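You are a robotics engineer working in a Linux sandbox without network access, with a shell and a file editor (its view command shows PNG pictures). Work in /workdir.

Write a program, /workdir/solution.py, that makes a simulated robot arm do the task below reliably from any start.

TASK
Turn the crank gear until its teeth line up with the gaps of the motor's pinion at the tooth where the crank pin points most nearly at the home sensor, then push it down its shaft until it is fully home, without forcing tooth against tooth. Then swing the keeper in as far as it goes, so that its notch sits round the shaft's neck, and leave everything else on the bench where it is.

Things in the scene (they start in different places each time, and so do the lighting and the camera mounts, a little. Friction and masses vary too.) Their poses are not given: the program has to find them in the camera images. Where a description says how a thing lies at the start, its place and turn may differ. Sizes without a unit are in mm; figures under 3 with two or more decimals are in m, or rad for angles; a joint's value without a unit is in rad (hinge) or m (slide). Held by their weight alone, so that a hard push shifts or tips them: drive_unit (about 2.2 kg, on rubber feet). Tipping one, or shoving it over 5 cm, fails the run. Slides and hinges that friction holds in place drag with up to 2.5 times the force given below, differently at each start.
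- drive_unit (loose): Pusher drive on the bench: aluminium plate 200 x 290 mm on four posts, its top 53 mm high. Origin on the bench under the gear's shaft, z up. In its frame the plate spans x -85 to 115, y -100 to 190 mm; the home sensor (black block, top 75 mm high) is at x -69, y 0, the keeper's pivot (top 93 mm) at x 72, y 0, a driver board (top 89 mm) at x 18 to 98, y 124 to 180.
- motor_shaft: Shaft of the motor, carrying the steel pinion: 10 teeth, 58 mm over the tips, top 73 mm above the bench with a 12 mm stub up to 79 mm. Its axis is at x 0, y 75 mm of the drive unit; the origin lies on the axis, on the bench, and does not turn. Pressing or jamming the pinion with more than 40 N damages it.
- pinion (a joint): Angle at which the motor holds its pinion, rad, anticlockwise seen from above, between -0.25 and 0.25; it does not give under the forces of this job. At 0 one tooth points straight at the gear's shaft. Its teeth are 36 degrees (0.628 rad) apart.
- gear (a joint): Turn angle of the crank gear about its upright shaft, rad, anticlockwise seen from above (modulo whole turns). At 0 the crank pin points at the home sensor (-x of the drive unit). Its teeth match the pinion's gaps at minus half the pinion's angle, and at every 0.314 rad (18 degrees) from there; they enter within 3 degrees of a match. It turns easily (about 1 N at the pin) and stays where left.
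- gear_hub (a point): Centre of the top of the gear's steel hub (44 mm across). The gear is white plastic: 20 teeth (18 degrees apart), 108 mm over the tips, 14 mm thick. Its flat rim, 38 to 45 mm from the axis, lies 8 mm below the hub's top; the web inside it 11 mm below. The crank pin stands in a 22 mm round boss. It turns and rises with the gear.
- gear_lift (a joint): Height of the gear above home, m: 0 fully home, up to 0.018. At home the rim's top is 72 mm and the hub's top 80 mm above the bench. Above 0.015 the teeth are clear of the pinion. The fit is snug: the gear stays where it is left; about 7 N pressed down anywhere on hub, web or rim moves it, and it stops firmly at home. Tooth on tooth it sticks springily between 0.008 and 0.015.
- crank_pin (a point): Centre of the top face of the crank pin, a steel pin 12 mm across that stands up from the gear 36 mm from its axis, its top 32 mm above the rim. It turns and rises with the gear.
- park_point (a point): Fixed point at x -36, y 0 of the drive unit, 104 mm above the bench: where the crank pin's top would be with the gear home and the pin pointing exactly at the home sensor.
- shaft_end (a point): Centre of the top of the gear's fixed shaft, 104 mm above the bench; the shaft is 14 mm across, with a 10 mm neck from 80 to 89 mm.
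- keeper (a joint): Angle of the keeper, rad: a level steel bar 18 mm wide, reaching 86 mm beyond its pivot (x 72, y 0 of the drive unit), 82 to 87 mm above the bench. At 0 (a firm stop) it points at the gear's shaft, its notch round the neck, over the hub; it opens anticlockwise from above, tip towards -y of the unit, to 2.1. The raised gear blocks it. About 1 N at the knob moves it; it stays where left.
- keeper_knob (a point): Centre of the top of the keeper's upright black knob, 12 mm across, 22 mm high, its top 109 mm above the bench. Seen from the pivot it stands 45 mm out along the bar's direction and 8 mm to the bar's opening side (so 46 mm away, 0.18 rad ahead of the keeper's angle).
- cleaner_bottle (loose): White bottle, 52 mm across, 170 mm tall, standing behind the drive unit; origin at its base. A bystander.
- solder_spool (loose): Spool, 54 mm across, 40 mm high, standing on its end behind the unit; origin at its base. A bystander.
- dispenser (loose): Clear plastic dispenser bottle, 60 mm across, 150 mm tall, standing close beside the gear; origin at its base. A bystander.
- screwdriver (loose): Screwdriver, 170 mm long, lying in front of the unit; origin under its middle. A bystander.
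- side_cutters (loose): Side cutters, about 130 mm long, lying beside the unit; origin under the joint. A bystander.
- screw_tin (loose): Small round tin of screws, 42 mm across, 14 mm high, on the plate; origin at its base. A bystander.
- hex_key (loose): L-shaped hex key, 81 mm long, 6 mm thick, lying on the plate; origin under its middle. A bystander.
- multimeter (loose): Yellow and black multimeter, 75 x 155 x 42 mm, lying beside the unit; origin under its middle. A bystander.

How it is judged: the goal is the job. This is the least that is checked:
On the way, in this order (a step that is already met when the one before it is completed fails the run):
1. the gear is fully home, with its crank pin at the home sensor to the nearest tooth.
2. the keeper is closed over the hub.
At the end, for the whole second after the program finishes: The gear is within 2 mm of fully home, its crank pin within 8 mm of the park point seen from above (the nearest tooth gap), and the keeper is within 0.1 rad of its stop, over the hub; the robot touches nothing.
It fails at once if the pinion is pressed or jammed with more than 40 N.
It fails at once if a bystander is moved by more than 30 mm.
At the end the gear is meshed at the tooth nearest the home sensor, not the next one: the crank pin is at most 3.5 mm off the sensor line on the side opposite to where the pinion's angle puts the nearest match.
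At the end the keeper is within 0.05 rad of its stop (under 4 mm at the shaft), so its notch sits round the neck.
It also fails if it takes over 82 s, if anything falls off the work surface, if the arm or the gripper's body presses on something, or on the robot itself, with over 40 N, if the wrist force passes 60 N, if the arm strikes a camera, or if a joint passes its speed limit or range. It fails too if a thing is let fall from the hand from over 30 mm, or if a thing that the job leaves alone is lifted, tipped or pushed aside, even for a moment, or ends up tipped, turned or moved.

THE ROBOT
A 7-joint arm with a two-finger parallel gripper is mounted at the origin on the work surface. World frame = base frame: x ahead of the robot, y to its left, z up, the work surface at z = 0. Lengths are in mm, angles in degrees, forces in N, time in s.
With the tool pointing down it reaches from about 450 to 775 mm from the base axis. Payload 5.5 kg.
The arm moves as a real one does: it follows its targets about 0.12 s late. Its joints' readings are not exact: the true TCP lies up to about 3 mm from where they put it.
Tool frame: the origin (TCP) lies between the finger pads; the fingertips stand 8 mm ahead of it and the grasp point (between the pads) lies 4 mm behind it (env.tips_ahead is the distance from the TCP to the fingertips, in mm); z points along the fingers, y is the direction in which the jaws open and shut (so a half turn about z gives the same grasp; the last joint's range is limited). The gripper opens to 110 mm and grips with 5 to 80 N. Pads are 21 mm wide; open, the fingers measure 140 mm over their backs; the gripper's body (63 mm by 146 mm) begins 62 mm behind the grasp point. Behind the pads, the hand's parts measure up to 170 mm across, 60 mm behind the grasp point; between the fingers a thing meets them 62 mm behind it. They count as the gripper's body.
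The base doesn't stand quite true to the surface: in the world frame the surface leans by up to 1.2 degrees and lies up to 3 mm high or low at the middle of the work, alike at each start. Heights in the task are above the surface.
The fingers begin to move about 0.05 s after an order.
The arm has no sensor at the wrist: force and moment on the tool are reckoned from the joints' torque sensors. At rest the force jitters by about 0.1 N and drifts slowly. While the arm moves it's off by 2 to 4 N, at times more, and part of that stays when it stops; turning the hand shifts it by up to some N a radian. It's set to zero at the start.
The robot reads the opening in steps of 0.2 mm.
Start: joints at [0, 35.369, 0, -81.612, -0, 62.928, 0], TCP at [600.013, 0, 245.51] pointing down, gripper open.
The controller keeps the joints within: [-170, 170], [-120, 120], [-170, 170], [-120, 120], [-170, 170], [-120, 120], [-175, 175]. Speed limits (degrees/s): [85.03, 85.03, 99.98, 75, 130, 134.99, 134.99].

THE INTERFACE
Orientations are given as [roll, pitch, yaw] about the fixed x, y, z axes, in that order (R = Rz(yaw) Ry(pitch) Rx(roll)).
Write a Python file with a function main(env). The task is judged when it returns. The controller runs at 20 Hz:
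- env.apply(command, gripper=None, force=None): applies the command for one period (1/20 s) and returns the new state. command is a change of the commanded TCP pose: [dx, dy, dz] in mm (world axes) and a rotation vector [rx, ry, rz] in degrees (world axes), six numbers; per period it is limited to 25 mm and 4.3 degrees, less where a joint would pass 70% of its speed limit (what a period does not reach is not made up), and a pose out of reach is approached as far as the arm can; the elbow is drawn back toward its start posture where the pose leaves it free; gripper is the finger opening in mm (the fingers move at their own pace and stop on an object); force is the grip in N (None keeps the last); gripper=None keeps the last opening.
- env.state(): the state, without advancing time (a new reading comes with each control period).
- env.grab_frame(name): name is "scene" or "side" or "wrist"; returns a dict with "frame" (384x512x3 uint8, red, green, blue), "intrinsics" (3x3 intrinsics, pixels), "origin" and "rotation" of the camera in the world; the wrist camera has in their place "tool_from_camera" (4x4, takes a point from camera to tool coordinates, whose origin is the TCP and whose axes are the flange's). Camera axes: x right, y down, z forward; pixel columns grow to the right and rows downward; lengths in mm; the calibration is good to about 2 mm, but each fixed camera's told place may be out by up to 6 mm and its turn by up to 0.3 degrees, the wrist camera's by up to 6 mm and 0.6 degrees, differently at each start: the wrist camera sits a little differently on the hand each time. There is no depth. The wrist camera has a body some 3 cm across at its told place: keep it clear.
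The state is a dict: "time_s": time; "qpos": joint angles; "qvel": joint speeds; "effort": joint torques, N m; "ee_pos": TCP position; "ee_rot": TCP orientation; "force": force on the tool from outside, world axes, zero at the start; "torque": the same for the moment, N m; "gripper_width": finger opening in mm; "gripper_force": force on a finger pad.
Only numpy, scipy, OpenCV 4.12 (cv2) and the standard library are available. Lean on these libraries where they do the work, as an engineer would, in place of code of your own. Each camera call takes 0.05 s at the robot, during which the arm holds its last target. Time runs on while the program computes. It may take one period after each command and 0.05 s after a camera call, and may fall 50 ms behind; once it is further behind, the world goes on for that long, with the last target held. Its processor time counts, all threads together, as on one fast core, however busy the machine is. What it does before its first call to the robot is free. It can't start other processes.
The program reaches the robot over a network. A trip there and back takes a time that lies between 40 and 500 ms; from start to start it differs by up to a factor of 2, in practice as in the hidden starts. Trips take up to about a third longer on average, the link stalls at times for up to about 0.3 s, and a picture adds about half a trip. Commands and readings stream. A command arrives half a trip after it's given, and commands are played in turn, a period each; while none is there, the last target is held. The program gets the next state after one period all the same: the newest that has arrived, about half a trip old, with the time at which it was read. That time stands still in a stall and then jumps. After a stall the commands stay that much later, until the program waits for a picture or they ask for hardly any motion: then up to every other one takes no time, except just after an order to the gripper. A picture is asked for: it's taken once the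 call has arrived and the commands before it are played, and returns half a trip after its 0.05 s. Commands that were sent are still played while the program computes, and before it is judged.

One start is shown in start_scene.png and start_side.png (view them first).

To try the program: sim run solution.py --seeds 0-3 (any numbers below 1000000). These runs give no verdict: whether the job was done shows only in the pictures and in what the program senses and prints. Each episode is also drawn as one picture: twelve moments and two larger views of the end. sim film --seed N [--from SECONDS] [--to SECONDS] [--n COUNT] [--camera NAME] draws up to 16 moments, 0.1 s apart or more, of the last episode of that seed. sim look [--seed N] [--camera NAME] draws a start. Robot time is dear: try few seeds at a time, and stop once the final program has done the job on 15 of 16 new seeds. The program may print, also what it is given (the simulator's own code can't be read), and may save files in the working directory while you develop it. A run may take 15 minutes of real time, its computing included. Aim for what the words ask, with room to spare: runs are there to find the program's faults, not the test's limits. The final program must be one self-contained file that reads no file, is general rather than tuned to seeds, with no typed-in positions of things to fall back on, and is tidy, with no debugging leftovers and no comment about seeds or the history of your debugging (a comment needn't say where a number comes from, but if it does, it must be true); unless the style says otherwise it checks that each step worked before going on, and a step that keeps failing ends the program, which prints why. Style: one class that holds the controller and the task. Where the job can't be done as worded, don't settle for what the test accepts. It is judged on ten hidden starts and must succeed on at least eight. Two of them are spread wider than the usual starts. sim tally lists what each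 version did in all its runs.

View /workdir/start_scene.png

View /workdir/start_side.png

```bash
cd /workdir; ls -la; sim --help; sim run --help; sim look --help; sim film --help; nproc; python3 -c "import cv2,scipy,numpy;print(cv2.__version__,scipy.__version__,numpy.__version__)"
```

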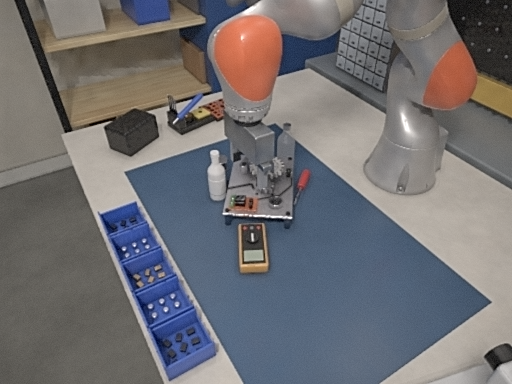

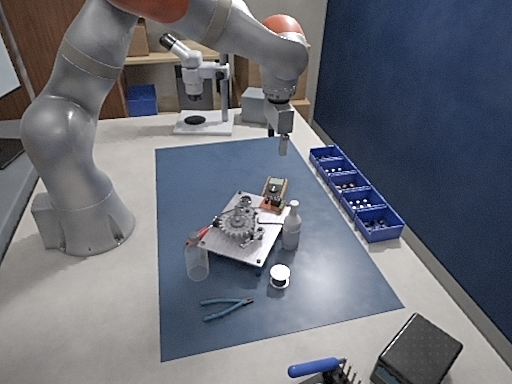

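```text
total 608
drwxr-xr-x  3 agent agent   4096 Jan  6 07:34 .
drwxr-xr-x 23 root  root    4096 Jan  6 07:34 ..
drwxr-xr-x  2 agent agent   4096 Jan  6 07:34 pics
-rw-r--r--  1 agent agent 299294 Jan  1  1970 start_scene.png
-rw-r--r--  1 agent agent 304092 Jan  1  1970 start_side.png
usage: sim [-h] {run,look,film,tally} ...

positional arguments:
  {run,look,film,tally}

options:
  -h, --help            show this help message and exit
usage: sim run [-h] [--seeds SEEDS] [--film] program

positional arguments:
  program

options:
  -h, --help     show this help message and exit
  --seeds SEEDS
  --film
usage: sim look [-h] [--seed SEED] [--camera CAMERA]

options:
  -h, --help       show this help message and exit
  --seed SEED
  --camera CAMERA
usage: sim film [-h] [--seed SEED] [--from START] [--to STOP] [--n N]
                [--camera CAMERA]

options:
  -h, --help       show this help message and exit
  --seed SEED
  --from START
  --to STOP
  --n N
  --camera CAMERA
4
4.12.0 1.16.1 2.3.5
```

```bash
cd /workdir; for s in 0 1 2; do sim look --seed $s --camera wrist; done; sim look --seed 1; ls pics
```

```text
picture: /workdir/pics/look_1.png
picture: /workdir/pics/look_2.png
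picture: /workdir/pics/look_3.png
picture: /workdir/pics/look_4.png
look_1.png
look_2.png
look_3.png
look_4.png
```

View /workdir/pics/look_1.png

View /workdir/pics/look_2.png

View /workdir/pics/look_3.png

View /workdir/pics/look_4.png

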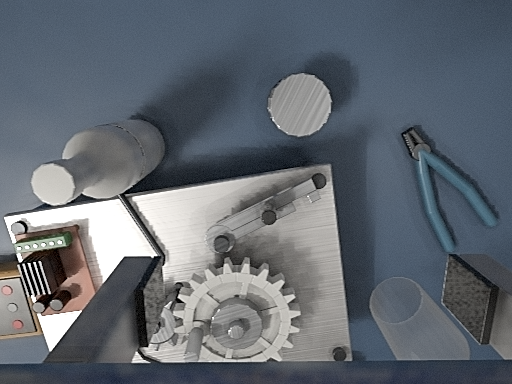

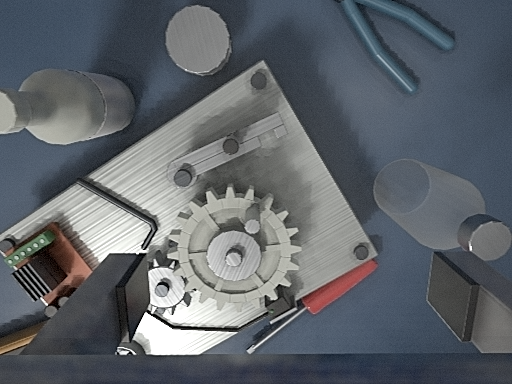

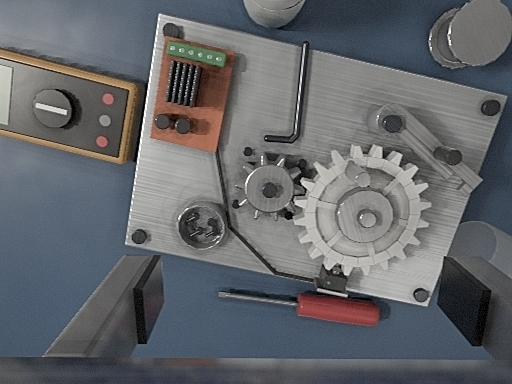

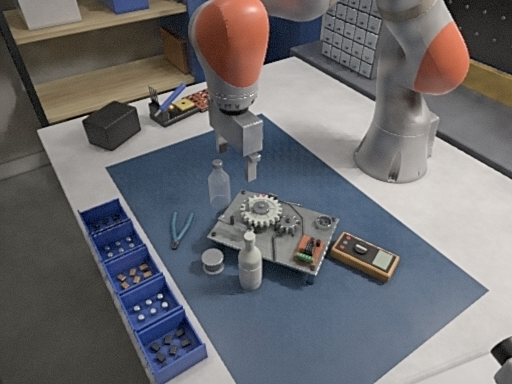

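```bash
cd /workdir; mkdir -p dev data; cat > dev/probe0.py <<'E'
import numpy as np, pickle
def main(env):
    np.set_printoptions(precision=3,suppress=True)
    print(env.state(), env.tips_ahead)
    for n in ("wrist","scene","side"):
        f=env.grab_frame(n); print(n,{k:v for k,v in f.items() if k!='frame'}, env.state()['time_s'])
    for i in range(6): print(env.apply([0]*6)['time_s'])
E
sim run dev/probe0.py --seeds 0; for s in $(seq 3 18); do sim look --seed $s --camera wrist; done >/dev/null; python3 -c "
import cv2,numpy as np
ims=[cv2.imread(f'pics/look_{i}.png') for i in range(5,21)]
cv2.imwrite('dev/m.png',np.vstack([np.hstack(ims[i*4:i*4+4]) for i in range(4)]))"
```

View /workdir/dev/m.png

```text
seed 0: ran (2.2 s)
  peaks (forces smoothed over 0.04 s; joint_speed as a share of its limit): {'wrist_N': 0.03, 'joint_speed': 0.0}
  printed:
    {'time_s': 0.0, 'qpos': array([ -0.   ,  35.369,   0.001, -81.612,  -0.   ,  62.927,   0.001]), 'qvel': array([-0.041, -0.016, -0.032,  0.003,  0.027,  0.081,  0.007]), 'effort': array([ -0.003, -59.758,  -0.483,  24.891,  -0.644,  -0.032,   0.023]), 'ee_pos': array([600.018,   0.002, 245.513]), 'ee_rot': array([180.   ,   0.092, 180.   ]), 'force': array([0., 0., 0.]), 'torque': array([-0.003, -0.002, -0.004]), 'gripper_force': 0.0, 'gripper_width': 110.594} 8.0
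    wrist {'intrinsics': array([[383.523,   0.   , 253.038],
           [  0.   , 383.523, 196.618],
           [  0.   ,   0.   ,   1.   ]]), 'tool_from_camera': array([[   0.   ,    0.964,    0.267,  -67.591],
           [  -1.   ,   -0.   ,    0.001,   17.575],
           [   0.001,   -0.267,    0.964, -129.531],
           [   0.   ,    0.   ,    0.   ,    1.   ]])} 0.1417
    scene {'intrinsics': array([[392.228,   0.   , 259.766],
           [  0.   , 392.228, 194.741],
           [  0.   ,   0.   ,   1.   ]]), 'origin': array([961.508, 649.986, 829.892]), 'rotation': array([-132.537,   -1.115,  147.482])} 0.325
    side {'intrinsics': array([[345.717,   0.   , 253.023],
           [  0.   , 345.717, 186.83 ],
           [  0.   ,   0.   ,   1.   ]]), 'origin': array([ 296.545, -928.977,  768.047]), 'rotation': array([-126.237,    0.352,  -15.049])} 0.5083
    0.5583
    0.6083
    0.6583
    0.7083
    0.7583
    0.8083
seed 0 drawn, picture: /workdir/pics/film_1_0.png
1 run
```

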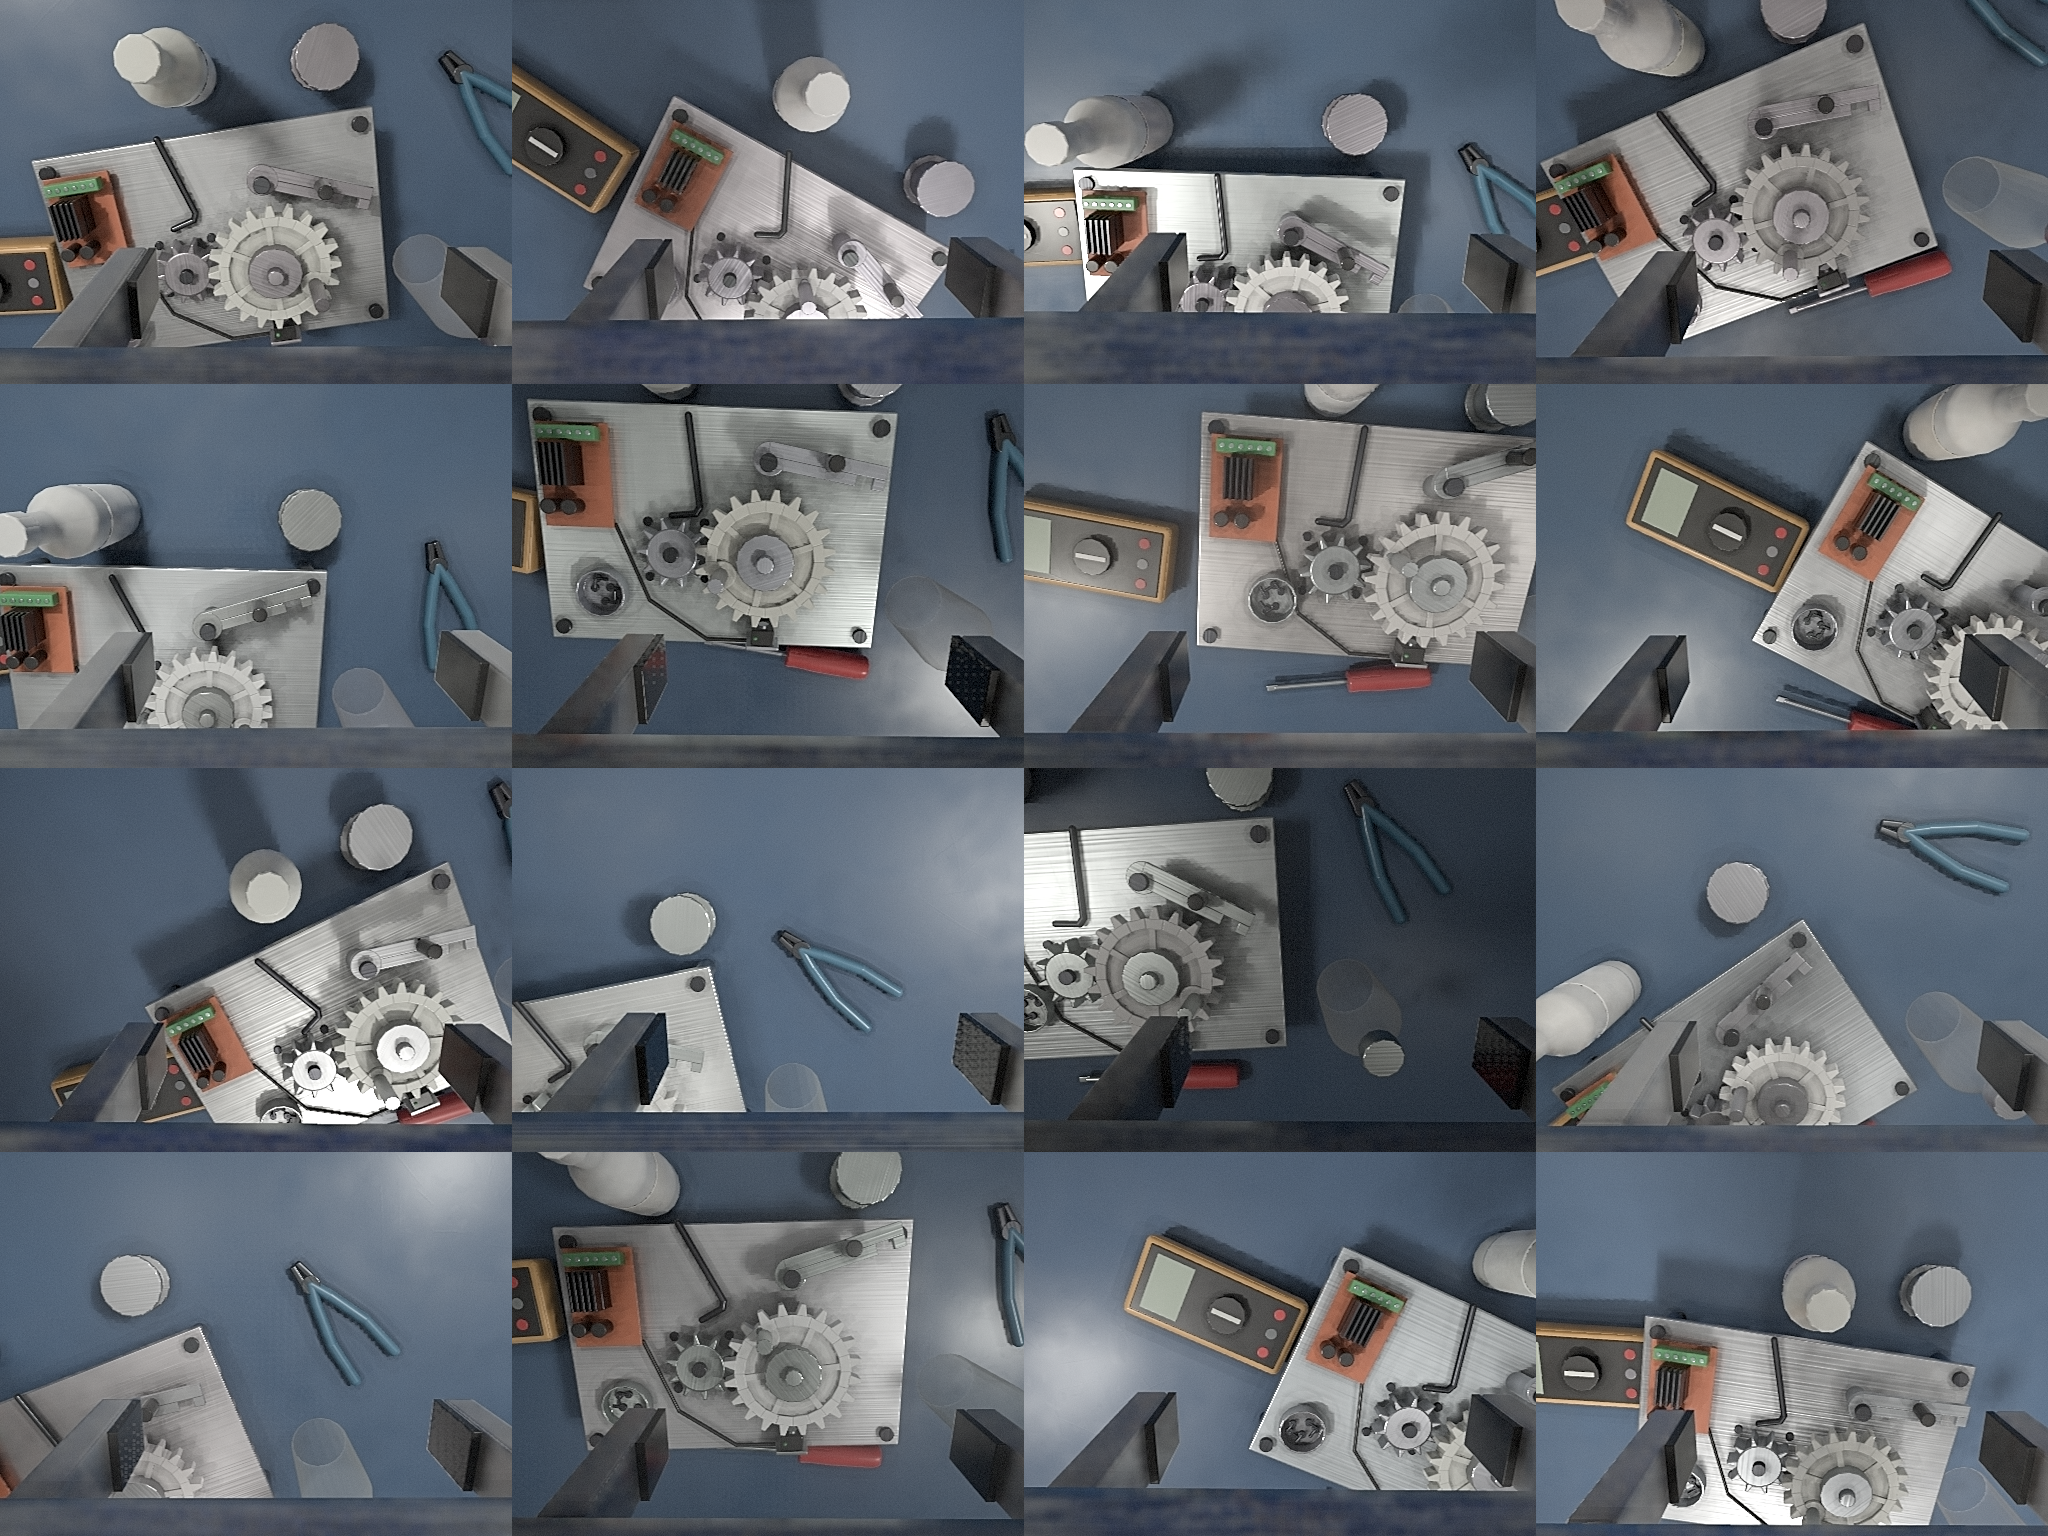

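```bash
cd /workdir; cat > dev/probe1.py <<'E'
import numpy as np, pickle, os
def main(env):
    for i in range(24):
        w=(1-np.cos(2*np.pi*(i+.5)/24))/24
        env.apply([-20*w,-15*w,165*w,0,0,0])
    for i in range(8): s=env.apply([0]*6)
    f=env.grab_frame("wrist"); s=env.state()
    n=len([x for x in os.listdir('/workdir/data') if x.startswith('hi_')])
    key=int(f['intrinsics'][0,0]*1000)
    pickle.dump((f,s),open(f'/workdir/data/hi_{key}.pkl','wb'))
    print(key,s['ee_pos'],s['ee_rot'],s['force'],s['time_s'],f['tool_from_camera'][:3].round(2).tolist())
E
sim run dev/probe1.py --seeds 4-5;sim run dev/probe1.py --seeds 10-15; ls data
```

```text
seed 4: ran (3.13 s)
  peaks (forces smoothed over 0.04 s; joint_speed as a share of its limit): {'wrist_N': 1.66, 'joint_speed': 0.23}
  printed:
    383523 [580.01138534 -15.00200032 410.51166419] [-1.79999796e+02  9.10584108e-02  1.79999581e+02] [1.70689088 0.8381467  0.25875188] 1.775 [[0.0, 0.96, 0.27, -67.59], [-1.0, -0.0, 0.0, 17.58], [0.0, -0.27, 0.96, -129.53]]
seed 5: ran (3.08 s)
  peaks (forces smoothed over 0.04 s; joint_speed as a share of its limit): {'wrist_N': 1.65, 'joint_speed': 0.24}
  printed:
    383523 [580.00986173 -14.9988271  410.51208531] [-1.79999602e+02  9.12547226e-02  1.79999723e+02] [ 0.6688423  -1.21521153 -0.99906015] 1.7333 [[0.0, 0.96, 0.27, -67.59], [-1.0, -0.0, 0.0, 17.57], [0.0, -0.27, 0.96, -129.53]]
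seed 4 drawn, picture: /workdir/pics/film_3_4.png
seed 5 drawn, picture: /workdir/pics/film_3_5.png
2 run
seed 10: ran (3.08 s)
  peaks (forces smoothed over 0.04 s; joint_speed as a share of its limit): {'wrist_N': 1.65, 'joint_speed': 0.23}
  printed:
    383523 [580.01634849 -15.00110608 410.50759872] [1.79999725e+02 9.14687604e-02 1.79999073e+02] [ 0.40986009 -0.38324403 -0.91674679] 1.7417 [[0.0, 0.96, 0.27, -67.59], [-1.0, -0.0, 0.0, 17.57], [0.0, -0.27, 0.96, -129.53]]
seed 11: ran (3.08 s)
  peaks (forces smoothed over 0.04 s; joint_speed as a share of its limit): {'wrist_N': 1.71, 'joint_speed': 0.24}
  printed:
    383523 [580.01289048 -15.00567729 410.51416239] [-1.79999749e+02  9.16536310e-02  1.79998884e+02] [0.51109212 0.34316857 0.12918713] 1.7417 [[0.0, 0.96, 0.27, -67.59], [-1.0, -0.0, 0.0, 17.57], [0.0, -0.27, 0.96, -129.53]]
seed 12: ran (3.1 s)
  peaks (forces smoothed over 0.04 s; joint_speed as a share of its limit): {'wrist_N': 1.65, 'joint_speed': 0.23}
  printed:
    383523 [580.01156159 -15.00290042 410.51104225] [-1.79999917e+02  9.13011233e-02  1.79998692e+02] [-1.45883918  1.01742503 -1.23707977] 1.75 [[0.0, 0.96, 0.27, -67.59], [-1.0, -0.0, 0.0, 17.57], [0.0, -0.27, 0.96, -129.53]]
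seed 13: ran (3.04 s)
  peaks (forces smoothed over 0.04 s; joint_speed as a share of its limit): {'wrist_N': 1.65, 'joint_speed': 0.24}
  printed:
    383523 [580.01315533 -15.00794598 410.51624126] [-1.79999842e+02  9.20060518e-02  1.79998777e+02] [ 1.72455793  1.17819538 -0.34901828] 1.7083 [[0.0, 0.96, 0.27, -67.59], [-1.0, -0.0, 0.0, 17.57], [0.0, -0.27, 0.96, -129.53]]
seed 14: ran (3.08 s)
  peaks (forces smoothed over 0.04 s; joint_speed as a share of its limit): {'wrist_N': 1.65, 'joint_speed': 0.24}
  printed:
    383523 [580.00756241 -14.9986141  410.50990189] [1.79999515e+02 9.06774610e-02 1.79999676e+02] [-0.48031547  1.34924845 -0.03071419] 1.7417 [[0.0, 0.96, 0.27, -67.59], [-1.0, -0.0, 0.0, 17.57], [0.0, -0.27, 0.96, -129.53]]
seed 15: ran (3.08 s)
  peaks (forces smoothed over 0.04 s; joint_speed as a share of its limit): {'wrist_N': 1.65, 'joint_speed': 0.24}
  printed:
    383523 [580.01092816 -14.99713038 410.50371159] [ 1.79999943e+02  9.06173511e-02 -1.79999968e+02] [-0.84911668  1.31063168  0.05523027] 1.7417 [[0.0, 0.96, 0.27, -67.59], [-1.0, -0.0, 0.0, 17.57], [0.0, -0.27, 0.96, -129.53]]
seed 10 drawn, picture: /workdir/pics/film_9_10.png
seed 11 drawn, picture: /workdir/pics/film_9_11.png
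seed 12 drawn, picture: /workdir/pics/film_9_12.png
seed 13 drawn, picture: /workdir/pics/film_9_13.png
seed 14 drawn, picture: /workdir/pics/film_9_14.png
seed 15 drawn, picture: /workdir/pics/film_9_15.png
6 run
hi_383523.pkl
```

```bash
cd /workdir; cat > dev/v.py <<'E'
import pickle,cv2,numpy as np
from scipy.spatial.transform import Rotation as Ro
f,s=pickle.load(open('data/hi_383523.pkl','rb'))
cv2.imwrite('dev/a.png',cv2.resize(f['frame'][...,::-1],None,fx=2,fy=2,interpolation=cv2.INTER_CUBIC))
K=f['intrinsics'];T=f['tool_from_camera']
W=np.eye(4);W[:3,:3]=Ro.from_euler('xyz',[180,.092,180],degrees=True).as_matrix();W[:3,3]=[600,0,245.5]
C=np.linalg.inv(W@T)
im=cv2.imread('pics/look_10.png')
cv2.imwrite('dev/b.png',cv2.resize(im[:330,:420],None,fx=3.5,fy=3.5,interpolation=cv2.INTER_CUBIC))
E
python3 dev/v.py
```

View /workdir/dev/a.png

View /workdir/dev/b.png

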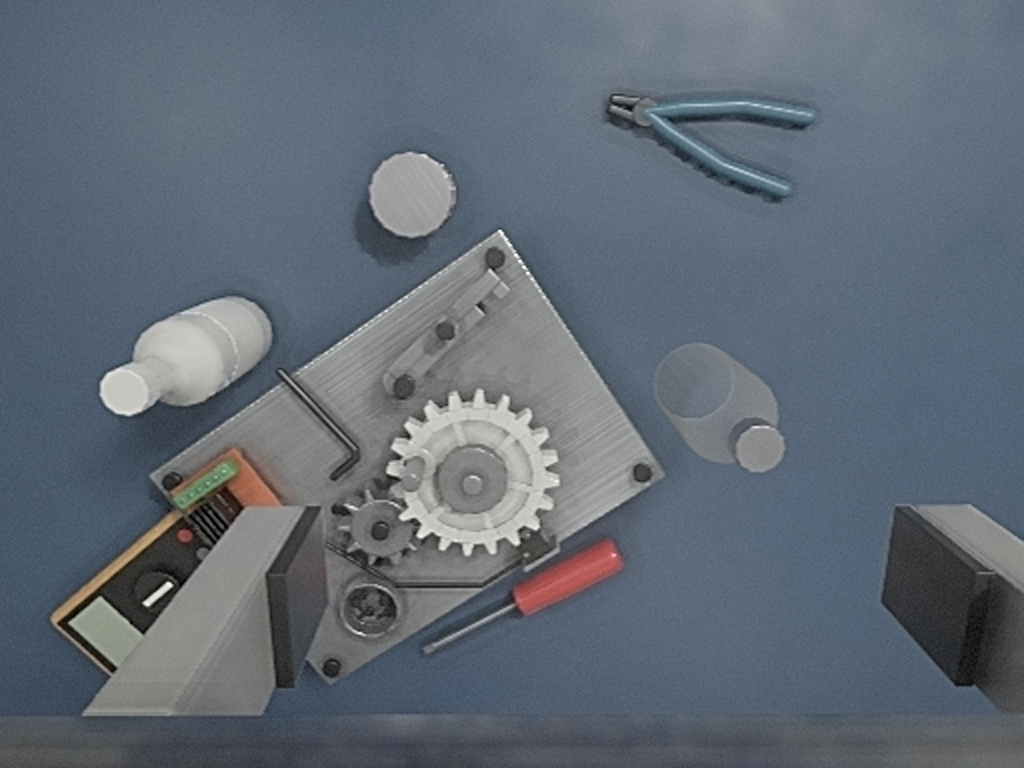

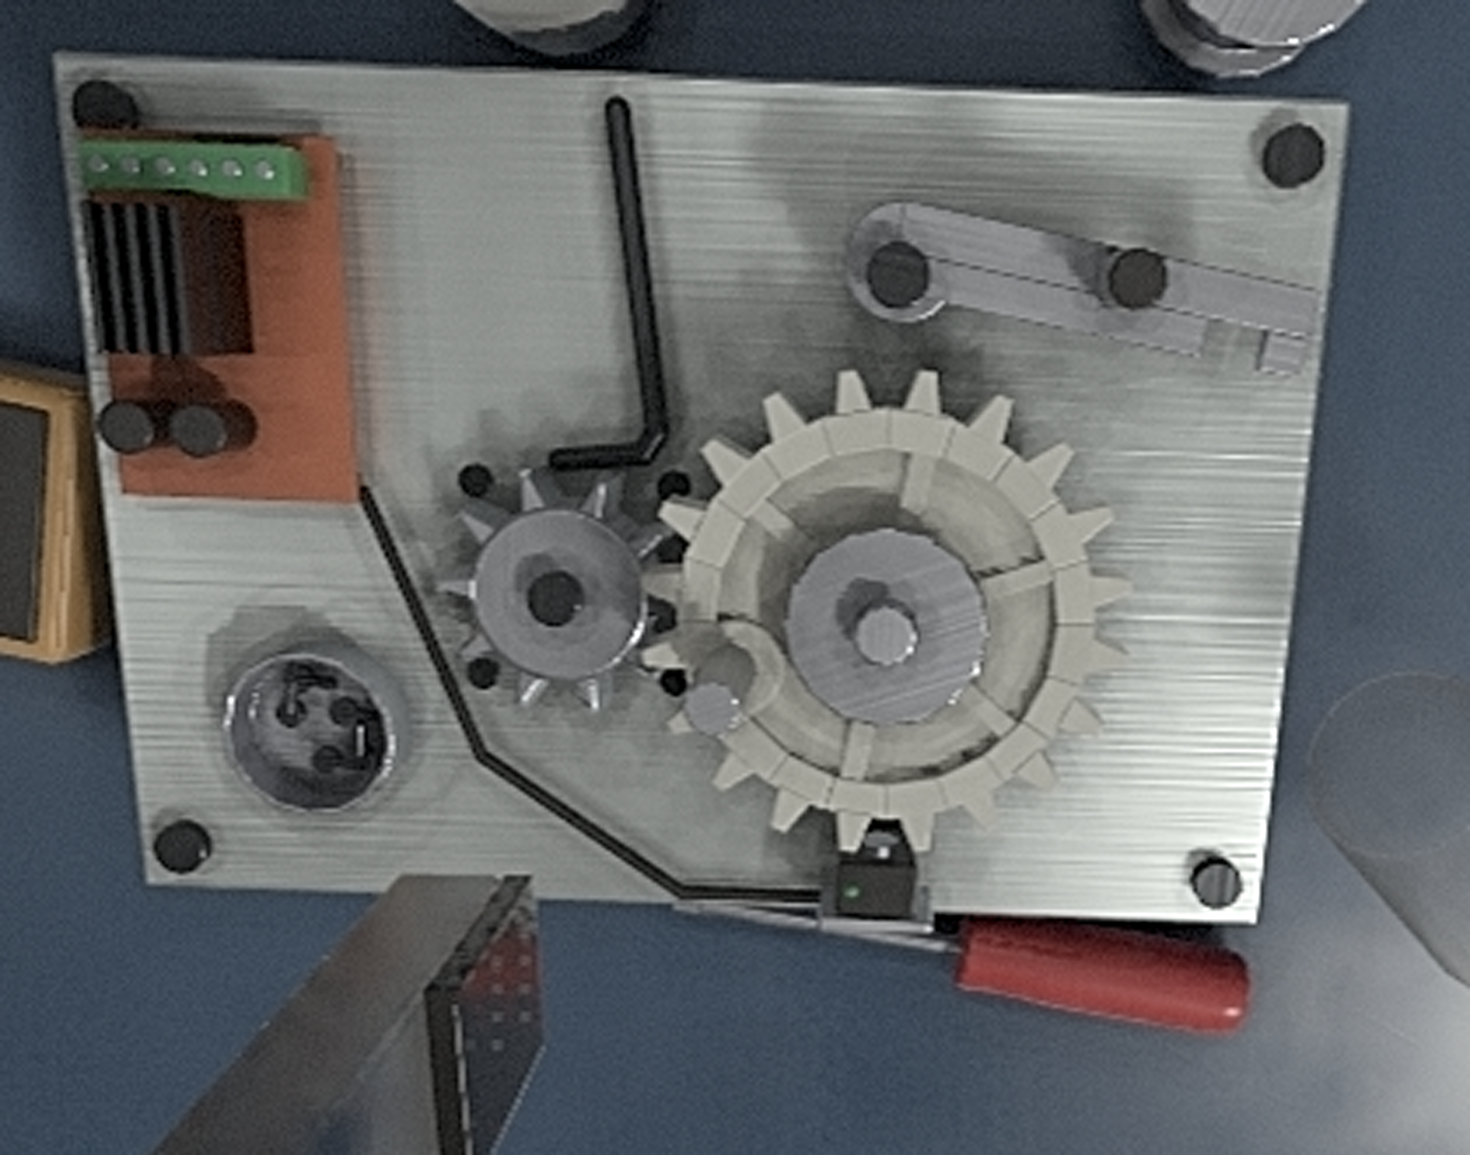

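```bash
cd /workdir; cat > dev/coarse.py <<'E'
import pickle,cv2,numpy as np,time
from scipy.spatial.transform import Rotation as Ro
f,s=pickle.load(open('data/hi_383523.pkl','rb'))
K=f['intrinsics'];T=f['tool_from_camera']
def pose(p,e):
    W=np.eye(4);W[:3,:3]=Ro.from_euler('xyz',e,degrees=True).as_matrix();W[:3,3]=p;return W
def find(rgb,W):
    C=np.linalg.inv(W@T)
    im=cv2.GaussianBlur(rgb.astype(np.float32),(0,0),1.5)
    r,g,b=cv2.split(im); tot=r+g+b+15
    solid=np.clip((0.07-(b-r)/tot)/0.04,-1,1)
    orange=np.clip(((r-g)/tot-0.08)/0.06,0,1)
    free=np.ones(r.shape,np.float32); free[310:]=0
    cv2.fillPoly(free,[np.array([(110,225),(175,225),(175,384),(10,384)]),np.array([(425,225),(512,225),(512,384),(425,384)])],0)
    cell=3.;n=256
    x0,y0=W[0,3]-cell*n/2,W[1,3]-cell*n/2
    def top(m,z):
        H=K@C[:3]@np.array([[cell,0,x0],[0,cell,y0],[0,0,z],[0,0,1]])
        return cv2.warpPerspective(m*free,H,(n,n),flags=cv2.INTER_LINEAR|cv2.WARP_INVERSE_MAP)
    A,B=top(solid,53),top(orange,62)
    ax=np.arange(-82,83)*cell; X,Y=np.meshgrid(ax,ax)
    best=[]
    for yaw in np.radians(np.arange(-180,180,3)):
        u=X*np.cos(yaw)+Y*np.sin(yaw);v=-X*np.sin(yaw)+Y*np.cos(yaw)
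        d=np.maximum(abs(u-15)-100,abs(v-45)-145)
        t=(np.where(abs(d)<15,-np.sign(d),0)+0.15*(d<=-15)).astype(np.float32)
        o=((abs(u-58)<40)&(abs(v-152)<28)).astype(np.float32)
        sc=cv2.filter2D(A,-1,t,borderType=cv2.BORDER_CONSTANT)+2*cv2.filter2D(B,-1,o,borderType=cv2.BORDER_CONSTANT)
        _,m,_,(i,j)=cv2.minMaxLoc(sc); best.append((m/abs(t).sum(),x0+i*cell,y0+j*cell,yaw))
    return max(best),C
D=[(f['frame'],pose(s['ee_pos'],s['ee_rot']))]+[(cv2.imread(f'pics/look_{i}.png')[...,::-1].copy(),pose([600,0,245.5],[180,.092,180])) for i in [1,2,3]+list(range(5,21))]
out=[]
for rgb,W in D:
    t=time.time();(m,x,y,a),C=find(rgb,W);print(round(m,2),x,y,round(np.degrees(a)),round(np.hypot(x,y)),round(time.time()-t,2))
    U=pose([x,y,0],[0,0,np.degrees(a)]);im=rgb[...,::-1].copy()
    P=np.array([[-85,-100,53,1],[115,-100,53,1],[115,190,53,1],[-85,190,53,1],[0,0,104,1]]).T
    q=K@(C@U@P)[:3];q=(q[:2]/q[2]).T.astype(np.int32)
    cv2.polylines(im,[q[:4]],True,(0,0,255));cv2.circle(im,tuple(map(int,q[4])),3,(0,0,255),-1);out.append(im)
cv2.imwrite('dev/m.png',np.vstack([np.hstack(out[i*5:i*5+5]) for i in range(4)]))
E
python3 dev/coarse.py
```

View /workdir/dev/m.png

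```text
0.48 469.0075624082907 24.00138590332574 33 470 0.7
0.33 480.0 30.0 9 481 0.69
0.4 546.0 33.0 33 547 0.7
0.72 573.0 -69.0 -12 577 0.71
0.59 528.0 0.0 9 528 0.7
0.43 474.0 -15.0 -30 474 0.71
0.35 483.0 9.0 -3 483 0.72
0.57 576.0 9.0 21 576 0.71
0.52 477.0 54.0 0 480 0.69
0.71 600.0 18.0 -3 600 0.72
0.52 588.0 -105.0 -3 597 0.72
0.44 504.0 -150.0 -30 526 0.7
0.51 522.0 -102.0 27 532 0.7
0.27 465.0 129.0 102 483 0.69
0.38 579.0 111.0 3 590 0.7
0.28 444.0 114.0 -144 458 0.7
0.27 459.0 114.0 21 473 0.7
0.59 567.0 -3.0 0 567 0.69
0.47 486.0 -162.0 -24 512 0.7
0.33 468.0 -30.0 -9 469 0.7
```

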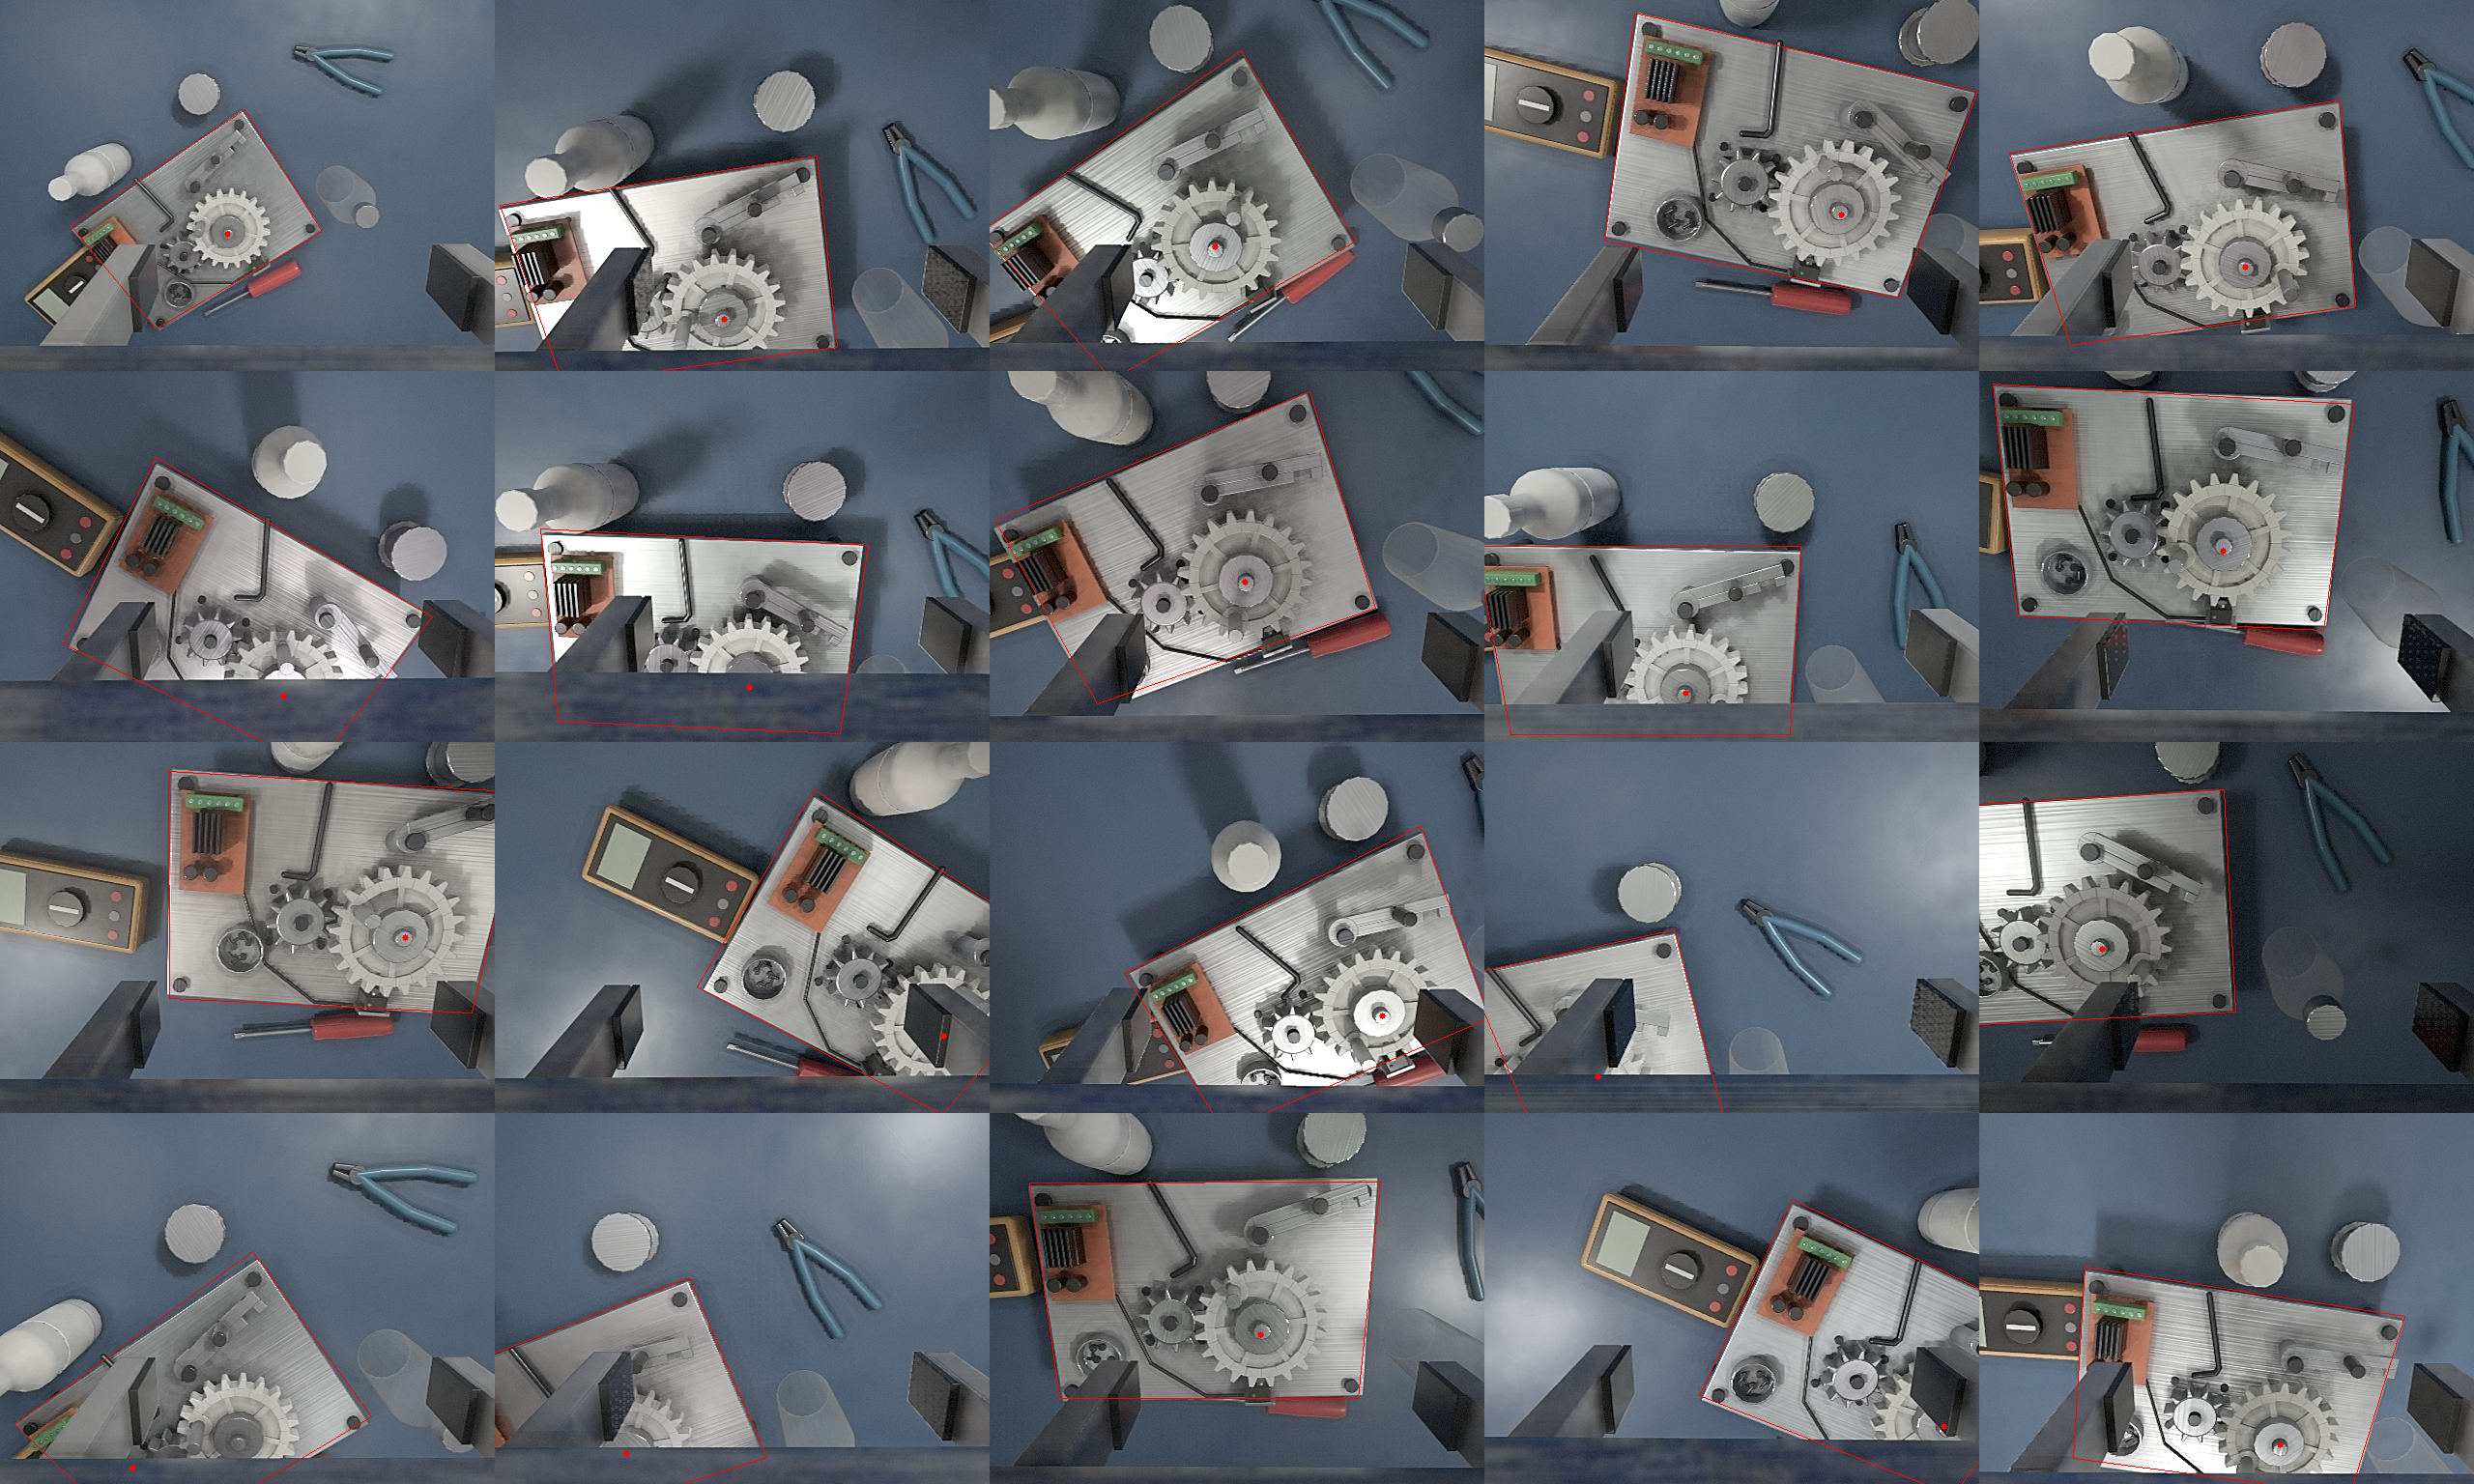

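```bash
cd /workdir; rm data/*; cat > dev/probe2.py <<'E'
import numpy as np, pickle, os, cv2, zlib
from scipy.spatial.transform import Rotation as Ro
def pose(p,e):
    W=np.eye(4);W[:3,:3]=Ro.from_euler('xyz',e,degrees=True).as_matrix();W[:3,3]=p;return W
E
sed -n '/^def find/,/return max(best)/p' dev/coarse.py | sed 's/def find(rgb,W)/def find(rgb,W,K,T)/' >> dev/probe2.py
cat >> dev/probe2.py <<'E'
def main(env):
    s=env.state(); cur=np.r_[s['ee_pos'],0.]; views=[]
    def go(t):
        nonlocal cur
        d=np.array(t)-cur
        n=int(20*1.57*max(np.linalg.norm(d[:3])/220,abs(d[3])/80,0.3))+1
        for w in np.diff((1-np.cos(np.linspace(0,np.pi,n+1)))/2): env.apply([*(d[:3]*w),0,0,d[3]*w])
        cur=np.array(t,float)
        for i in range(30):
            s=env.apply([0]*6)
            if i>2 and abs(s['qvel']).max()<0.3: break
        f=env.grab_frame('wrist'); s=env.state(); views.append((f,s))
        print(i,s['time_s'],(s['ee_pos']-cur[:3]).round(2),s['ee_rot'].round(2),s['qpos'].round(0),s['force'].round(1))
        return f,s
    f,s=go([550,-15,430,0])
    (m,x,y,a),_=find(f['frame'],pose(s['ee_pos'],s['ee_rot']),f['intrinsics'],f['tool_from_camera'])
    print(m,x,y,np.degrees(a))
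    U=pose([x,y,0],[0,0,np.degrees(a)])
    for d in (-80,0,80):
        h=np.degrees(a)+d
        p=(U@[15,20,205,1])[:3]-pose([0,0,0],[0,0,h])[:3,:3]@[35,10,0]
        go([*p,h])
    n=len(os.listdir('/workdir/data'))
    pickle.dump((views,U),open(f'/workdir/data/s_{int(x)}_{int(y)}.pkl','wb'))
E
sim run dev/probe2.py --seeds 10-15; ls data
```

```text
seed 10: ran (14.55 s, 0.92 s of it while the program computed)
  peaks (forces smoothed over 0.04 s; joint_speed as a share of its limit): {'wrist_N': 1.11, 'joint_speed': 0.55}
  printed:
    5 1.8417 [ 0. -0.  0.] [1.8e+02 9.0e-02 1.8e+02] [ -1.  21.  -0. -75.   0.  83.  -2.] [-0.3 -0.1 -0.3]
    0.73601484 502.0000861884721 -150.00467808213233 -29.999999999999996
    29 6.6417 [-0. -0.  0.] [-1.8e+02  9.0e-02  7.0e+01] [ -5.  31.  -9. -96.   6.  53.  95.] [1.9 1.5 0.2]
    29 9.925 [-0. -0.  0.] [-1.8e+02  9.0e-02  1.5e+02] [ -19.   28.    5. -101.   -3.   51.   17.] [0.1 1.3 0.9]
    29 13.2083 [0. 0. 0.] [-1.8e+02  9.0e-02 -1.3e+02] [-26.  32.  10. -95.  -6.  54. -64.] [-0.5 -1.1  0.1]
seed 11: ran (14.01 s, 0.87 s of it while the program computed)
  peaks (forces smoothed over 0.04 s; joint_speed as a share of its limit): {'wrist_N': 1.11, 'joint_speed': 0.56}
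  printed:
    5 1.8417 [ 0.01 -0.01 -0.  ] [-1.8e+02  9.0e-02  1.8e+02] [ -1.  21.  -0. -75.   0.  83.  -2.] [-0.7 -1.1  0.7]
    0.70451057 520.0128350477389 -105.00585763582978 27.0
    29 6.1 [ 0.01 -0.01  0.  ] [-1.80e+02  9.00e-02  1.27e+02] [  -3.   27.   -5. -103.    3.   51.   44.] [-0.2  0.5  1.4]
    29 9.3833 [0.01 0.   0.01] [ 1.80e+02  9.00e-02 -1.53e+02] [ -17.   28.    6. -101.   -4.   51.  -36.] [ 1.5 -0.2 -0.1]
    29 12.6667 [0.01 0.   0.01] [-1.8e+02  9.0e-02 -7.3e+01] [ -19.   33.   10.  -92.   -7.   55. -113.] [ 2.3  1.1 -0.2]
seed 12: ran (14.81 s, 0.86 s of it while the program computed)
  peaks (forces smoothed over 0.04 s; joint_speed as a share of its limit): {'wrist_N': 1.1, 'joint_speed': 0.56}
  printed:
    6 1.9083 [ 0.01 -0.01  0.  ] [-1.8e+02  9.0e-02  1.8e+02] [ -1.  21.  -0. -75.   0.  83.  -2.] [-1.4 -0.2 -1.3]
    0.691646 448.00620092375596 140.98921706620382 12.000000000000002
    29 6.8167 [-0.   -0.01 -0.  ] [-1.80e+02  9.00e-02  1.12e+02] [  26.   25.   -3. -106.    1.   49.   91.] [-0.7  1.4  0.4]
    29 10.1167 [ 0.   -0.    0.01] [ 1.80e+02  9.00e-02 -1.68e+02] [  12.   22.    8. -111.   -4.   48.   11.] [-1.4  1.4  0.3]
    29 13.4583 [-0. -0. -0.] [ 1.8e+02  9.0e-02 -8.8e+01] [   6.   26.   12. -105.   -6.   50.  -71.] [-0. -0.  0.]
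seed 13: ran (15.93 s, 0.86 s of it while the program computed)
  peaks (forces smoothed over 0.04 s; joint_speed as a share of its limit): {'wrist_N': 1.51, 'joint_speed': 0.7}
  printed:
    5 1.8167 [-0.    0.01 -0.01] [ 1.8e+02  9.0e-02 -1.8e+02] [ -1.  21.  -0. -75.   0.  83.  -2.] [ 1.6  1.5 -0.4]
    0.4107451 606.9951544593704 201.00633164354144 -177.0
    4 8.1167 [-61.85 -93.7   20.24] [-178.5     1.87  -39.29] [  47.   89. -110.  -92.   90.  112.  175.] [ 5.8 -1.3  0.6]
    29 11.3583 [-61.91 -93.78  20.22] [-178.49    1.87   40.7 ] [ 45.  48. -57. -86.  41.  72. 121.] [7.2 1.4 0.8]
    29 14.6083 [-61.88 -93.72  20.24] [-178.5     1.87  120.71] [ 24.  31. -13. -94.   5.  57.  69.] [3.2 2.1 1. ]
seed 14: ran (12.46 s, 0.84 s of it while the program computed)
  peaks (forces smoothed over 0.04 s; joint_speed as a share of its limit): {'wrist_N': 1.11, 'joint_speed': 0.57}
  printed:
    5 1.85 [ 0.    0.01 -0.  ] [-1.8e+02  9.0e-02 -1.8e+02] [ -1.  21.  -0. -75.   0.  83.  -2.] [ 0.1  0.2 -1.7]
    0.548947 472.0044866479982 24.008942418834124 36.0
    6 5.1333 [ 0.    0.01 -0.  ] [-1.80e+02  9.00e-02  1.36e+02] [  12.   21.   -4. -112.    2.   47.   51.] [ 0.2  0.7 -0.3]
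    17 7.825 [-0.    0.01 -0.  ] [ 1.80e+02  9.00e-02 -1.44e+02] [  -4.   22.    8. -111.   -4.   48.  -30.] [-1.  -0.  -1.2]
    29 11.1167 [-0.    0.01  0.  ] [-1.8e+02  9.0e-02 -6.4e+01] [  -7.   27.   12. -103.   -7.   51. -108.] [-0.6  1.2  0.2]
seed 15: ran (14.52 s, 0.84 s of it while the program computed)
  peaks (forces smoothed over 0.04 s; joint_speed as a share of its limit): {'wrist_N': 1.11, 'joint_speed': 0.57}
  printed:
    6 1.8917 [-0. -0. -0.] [-1.8e+02  9.0e-02  1.8e+02] [ -1.  21.  -0. -75.   0.  83.  -2.] [-0.9  0.2  1.2]
    0.5956829 456.99908027580636 113.99508867814723 21.0
    29 6.6167 [-0.01 -0.   -0.01] [-1.80e+02  9.00e-02  1.21e+02] [  22.   23.   -2. -108.    1.   49.   78.] [ 1.7 -2.5  2.4]
    29 9.9 [-0.01  0.01 -0.  ] [ 1.80e+02  9.00e-02 -1.59e+02] [   8.   22.    8. -111.   -4.   48.   -2.] [-1.3  0.8  1.2]
    29 13.1833 [-0.01  0.01 -0.  ] [ 1.8e+02  9.0e-02 -7.9e+01] [   3.   27.   11. -104.   -6.   50.  -83.] [-3.9 -1.8  1.7]
seed 10 drawn, picture: /workdir/pics/film_15_10.png
seed 11 drawn, picture: /workdir/pics/film_15_11.png
seed 12 drawn, picture: /workdir/pics/film_15_12.png
seed 13 drawn, picture: /workdir/pics/film_15_13.png
seed 14 drawn, picture: /workdir/pics/film_15_14.png
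seed 15 drawn, picture: /workdir/pics/film_15_15.png
6 run
s_448_140.pkl
s_456_113.pkl
s_472_24.pkl
s_502_-150.pkl
s_520_-105.pkl
s_606_201.pkl
```

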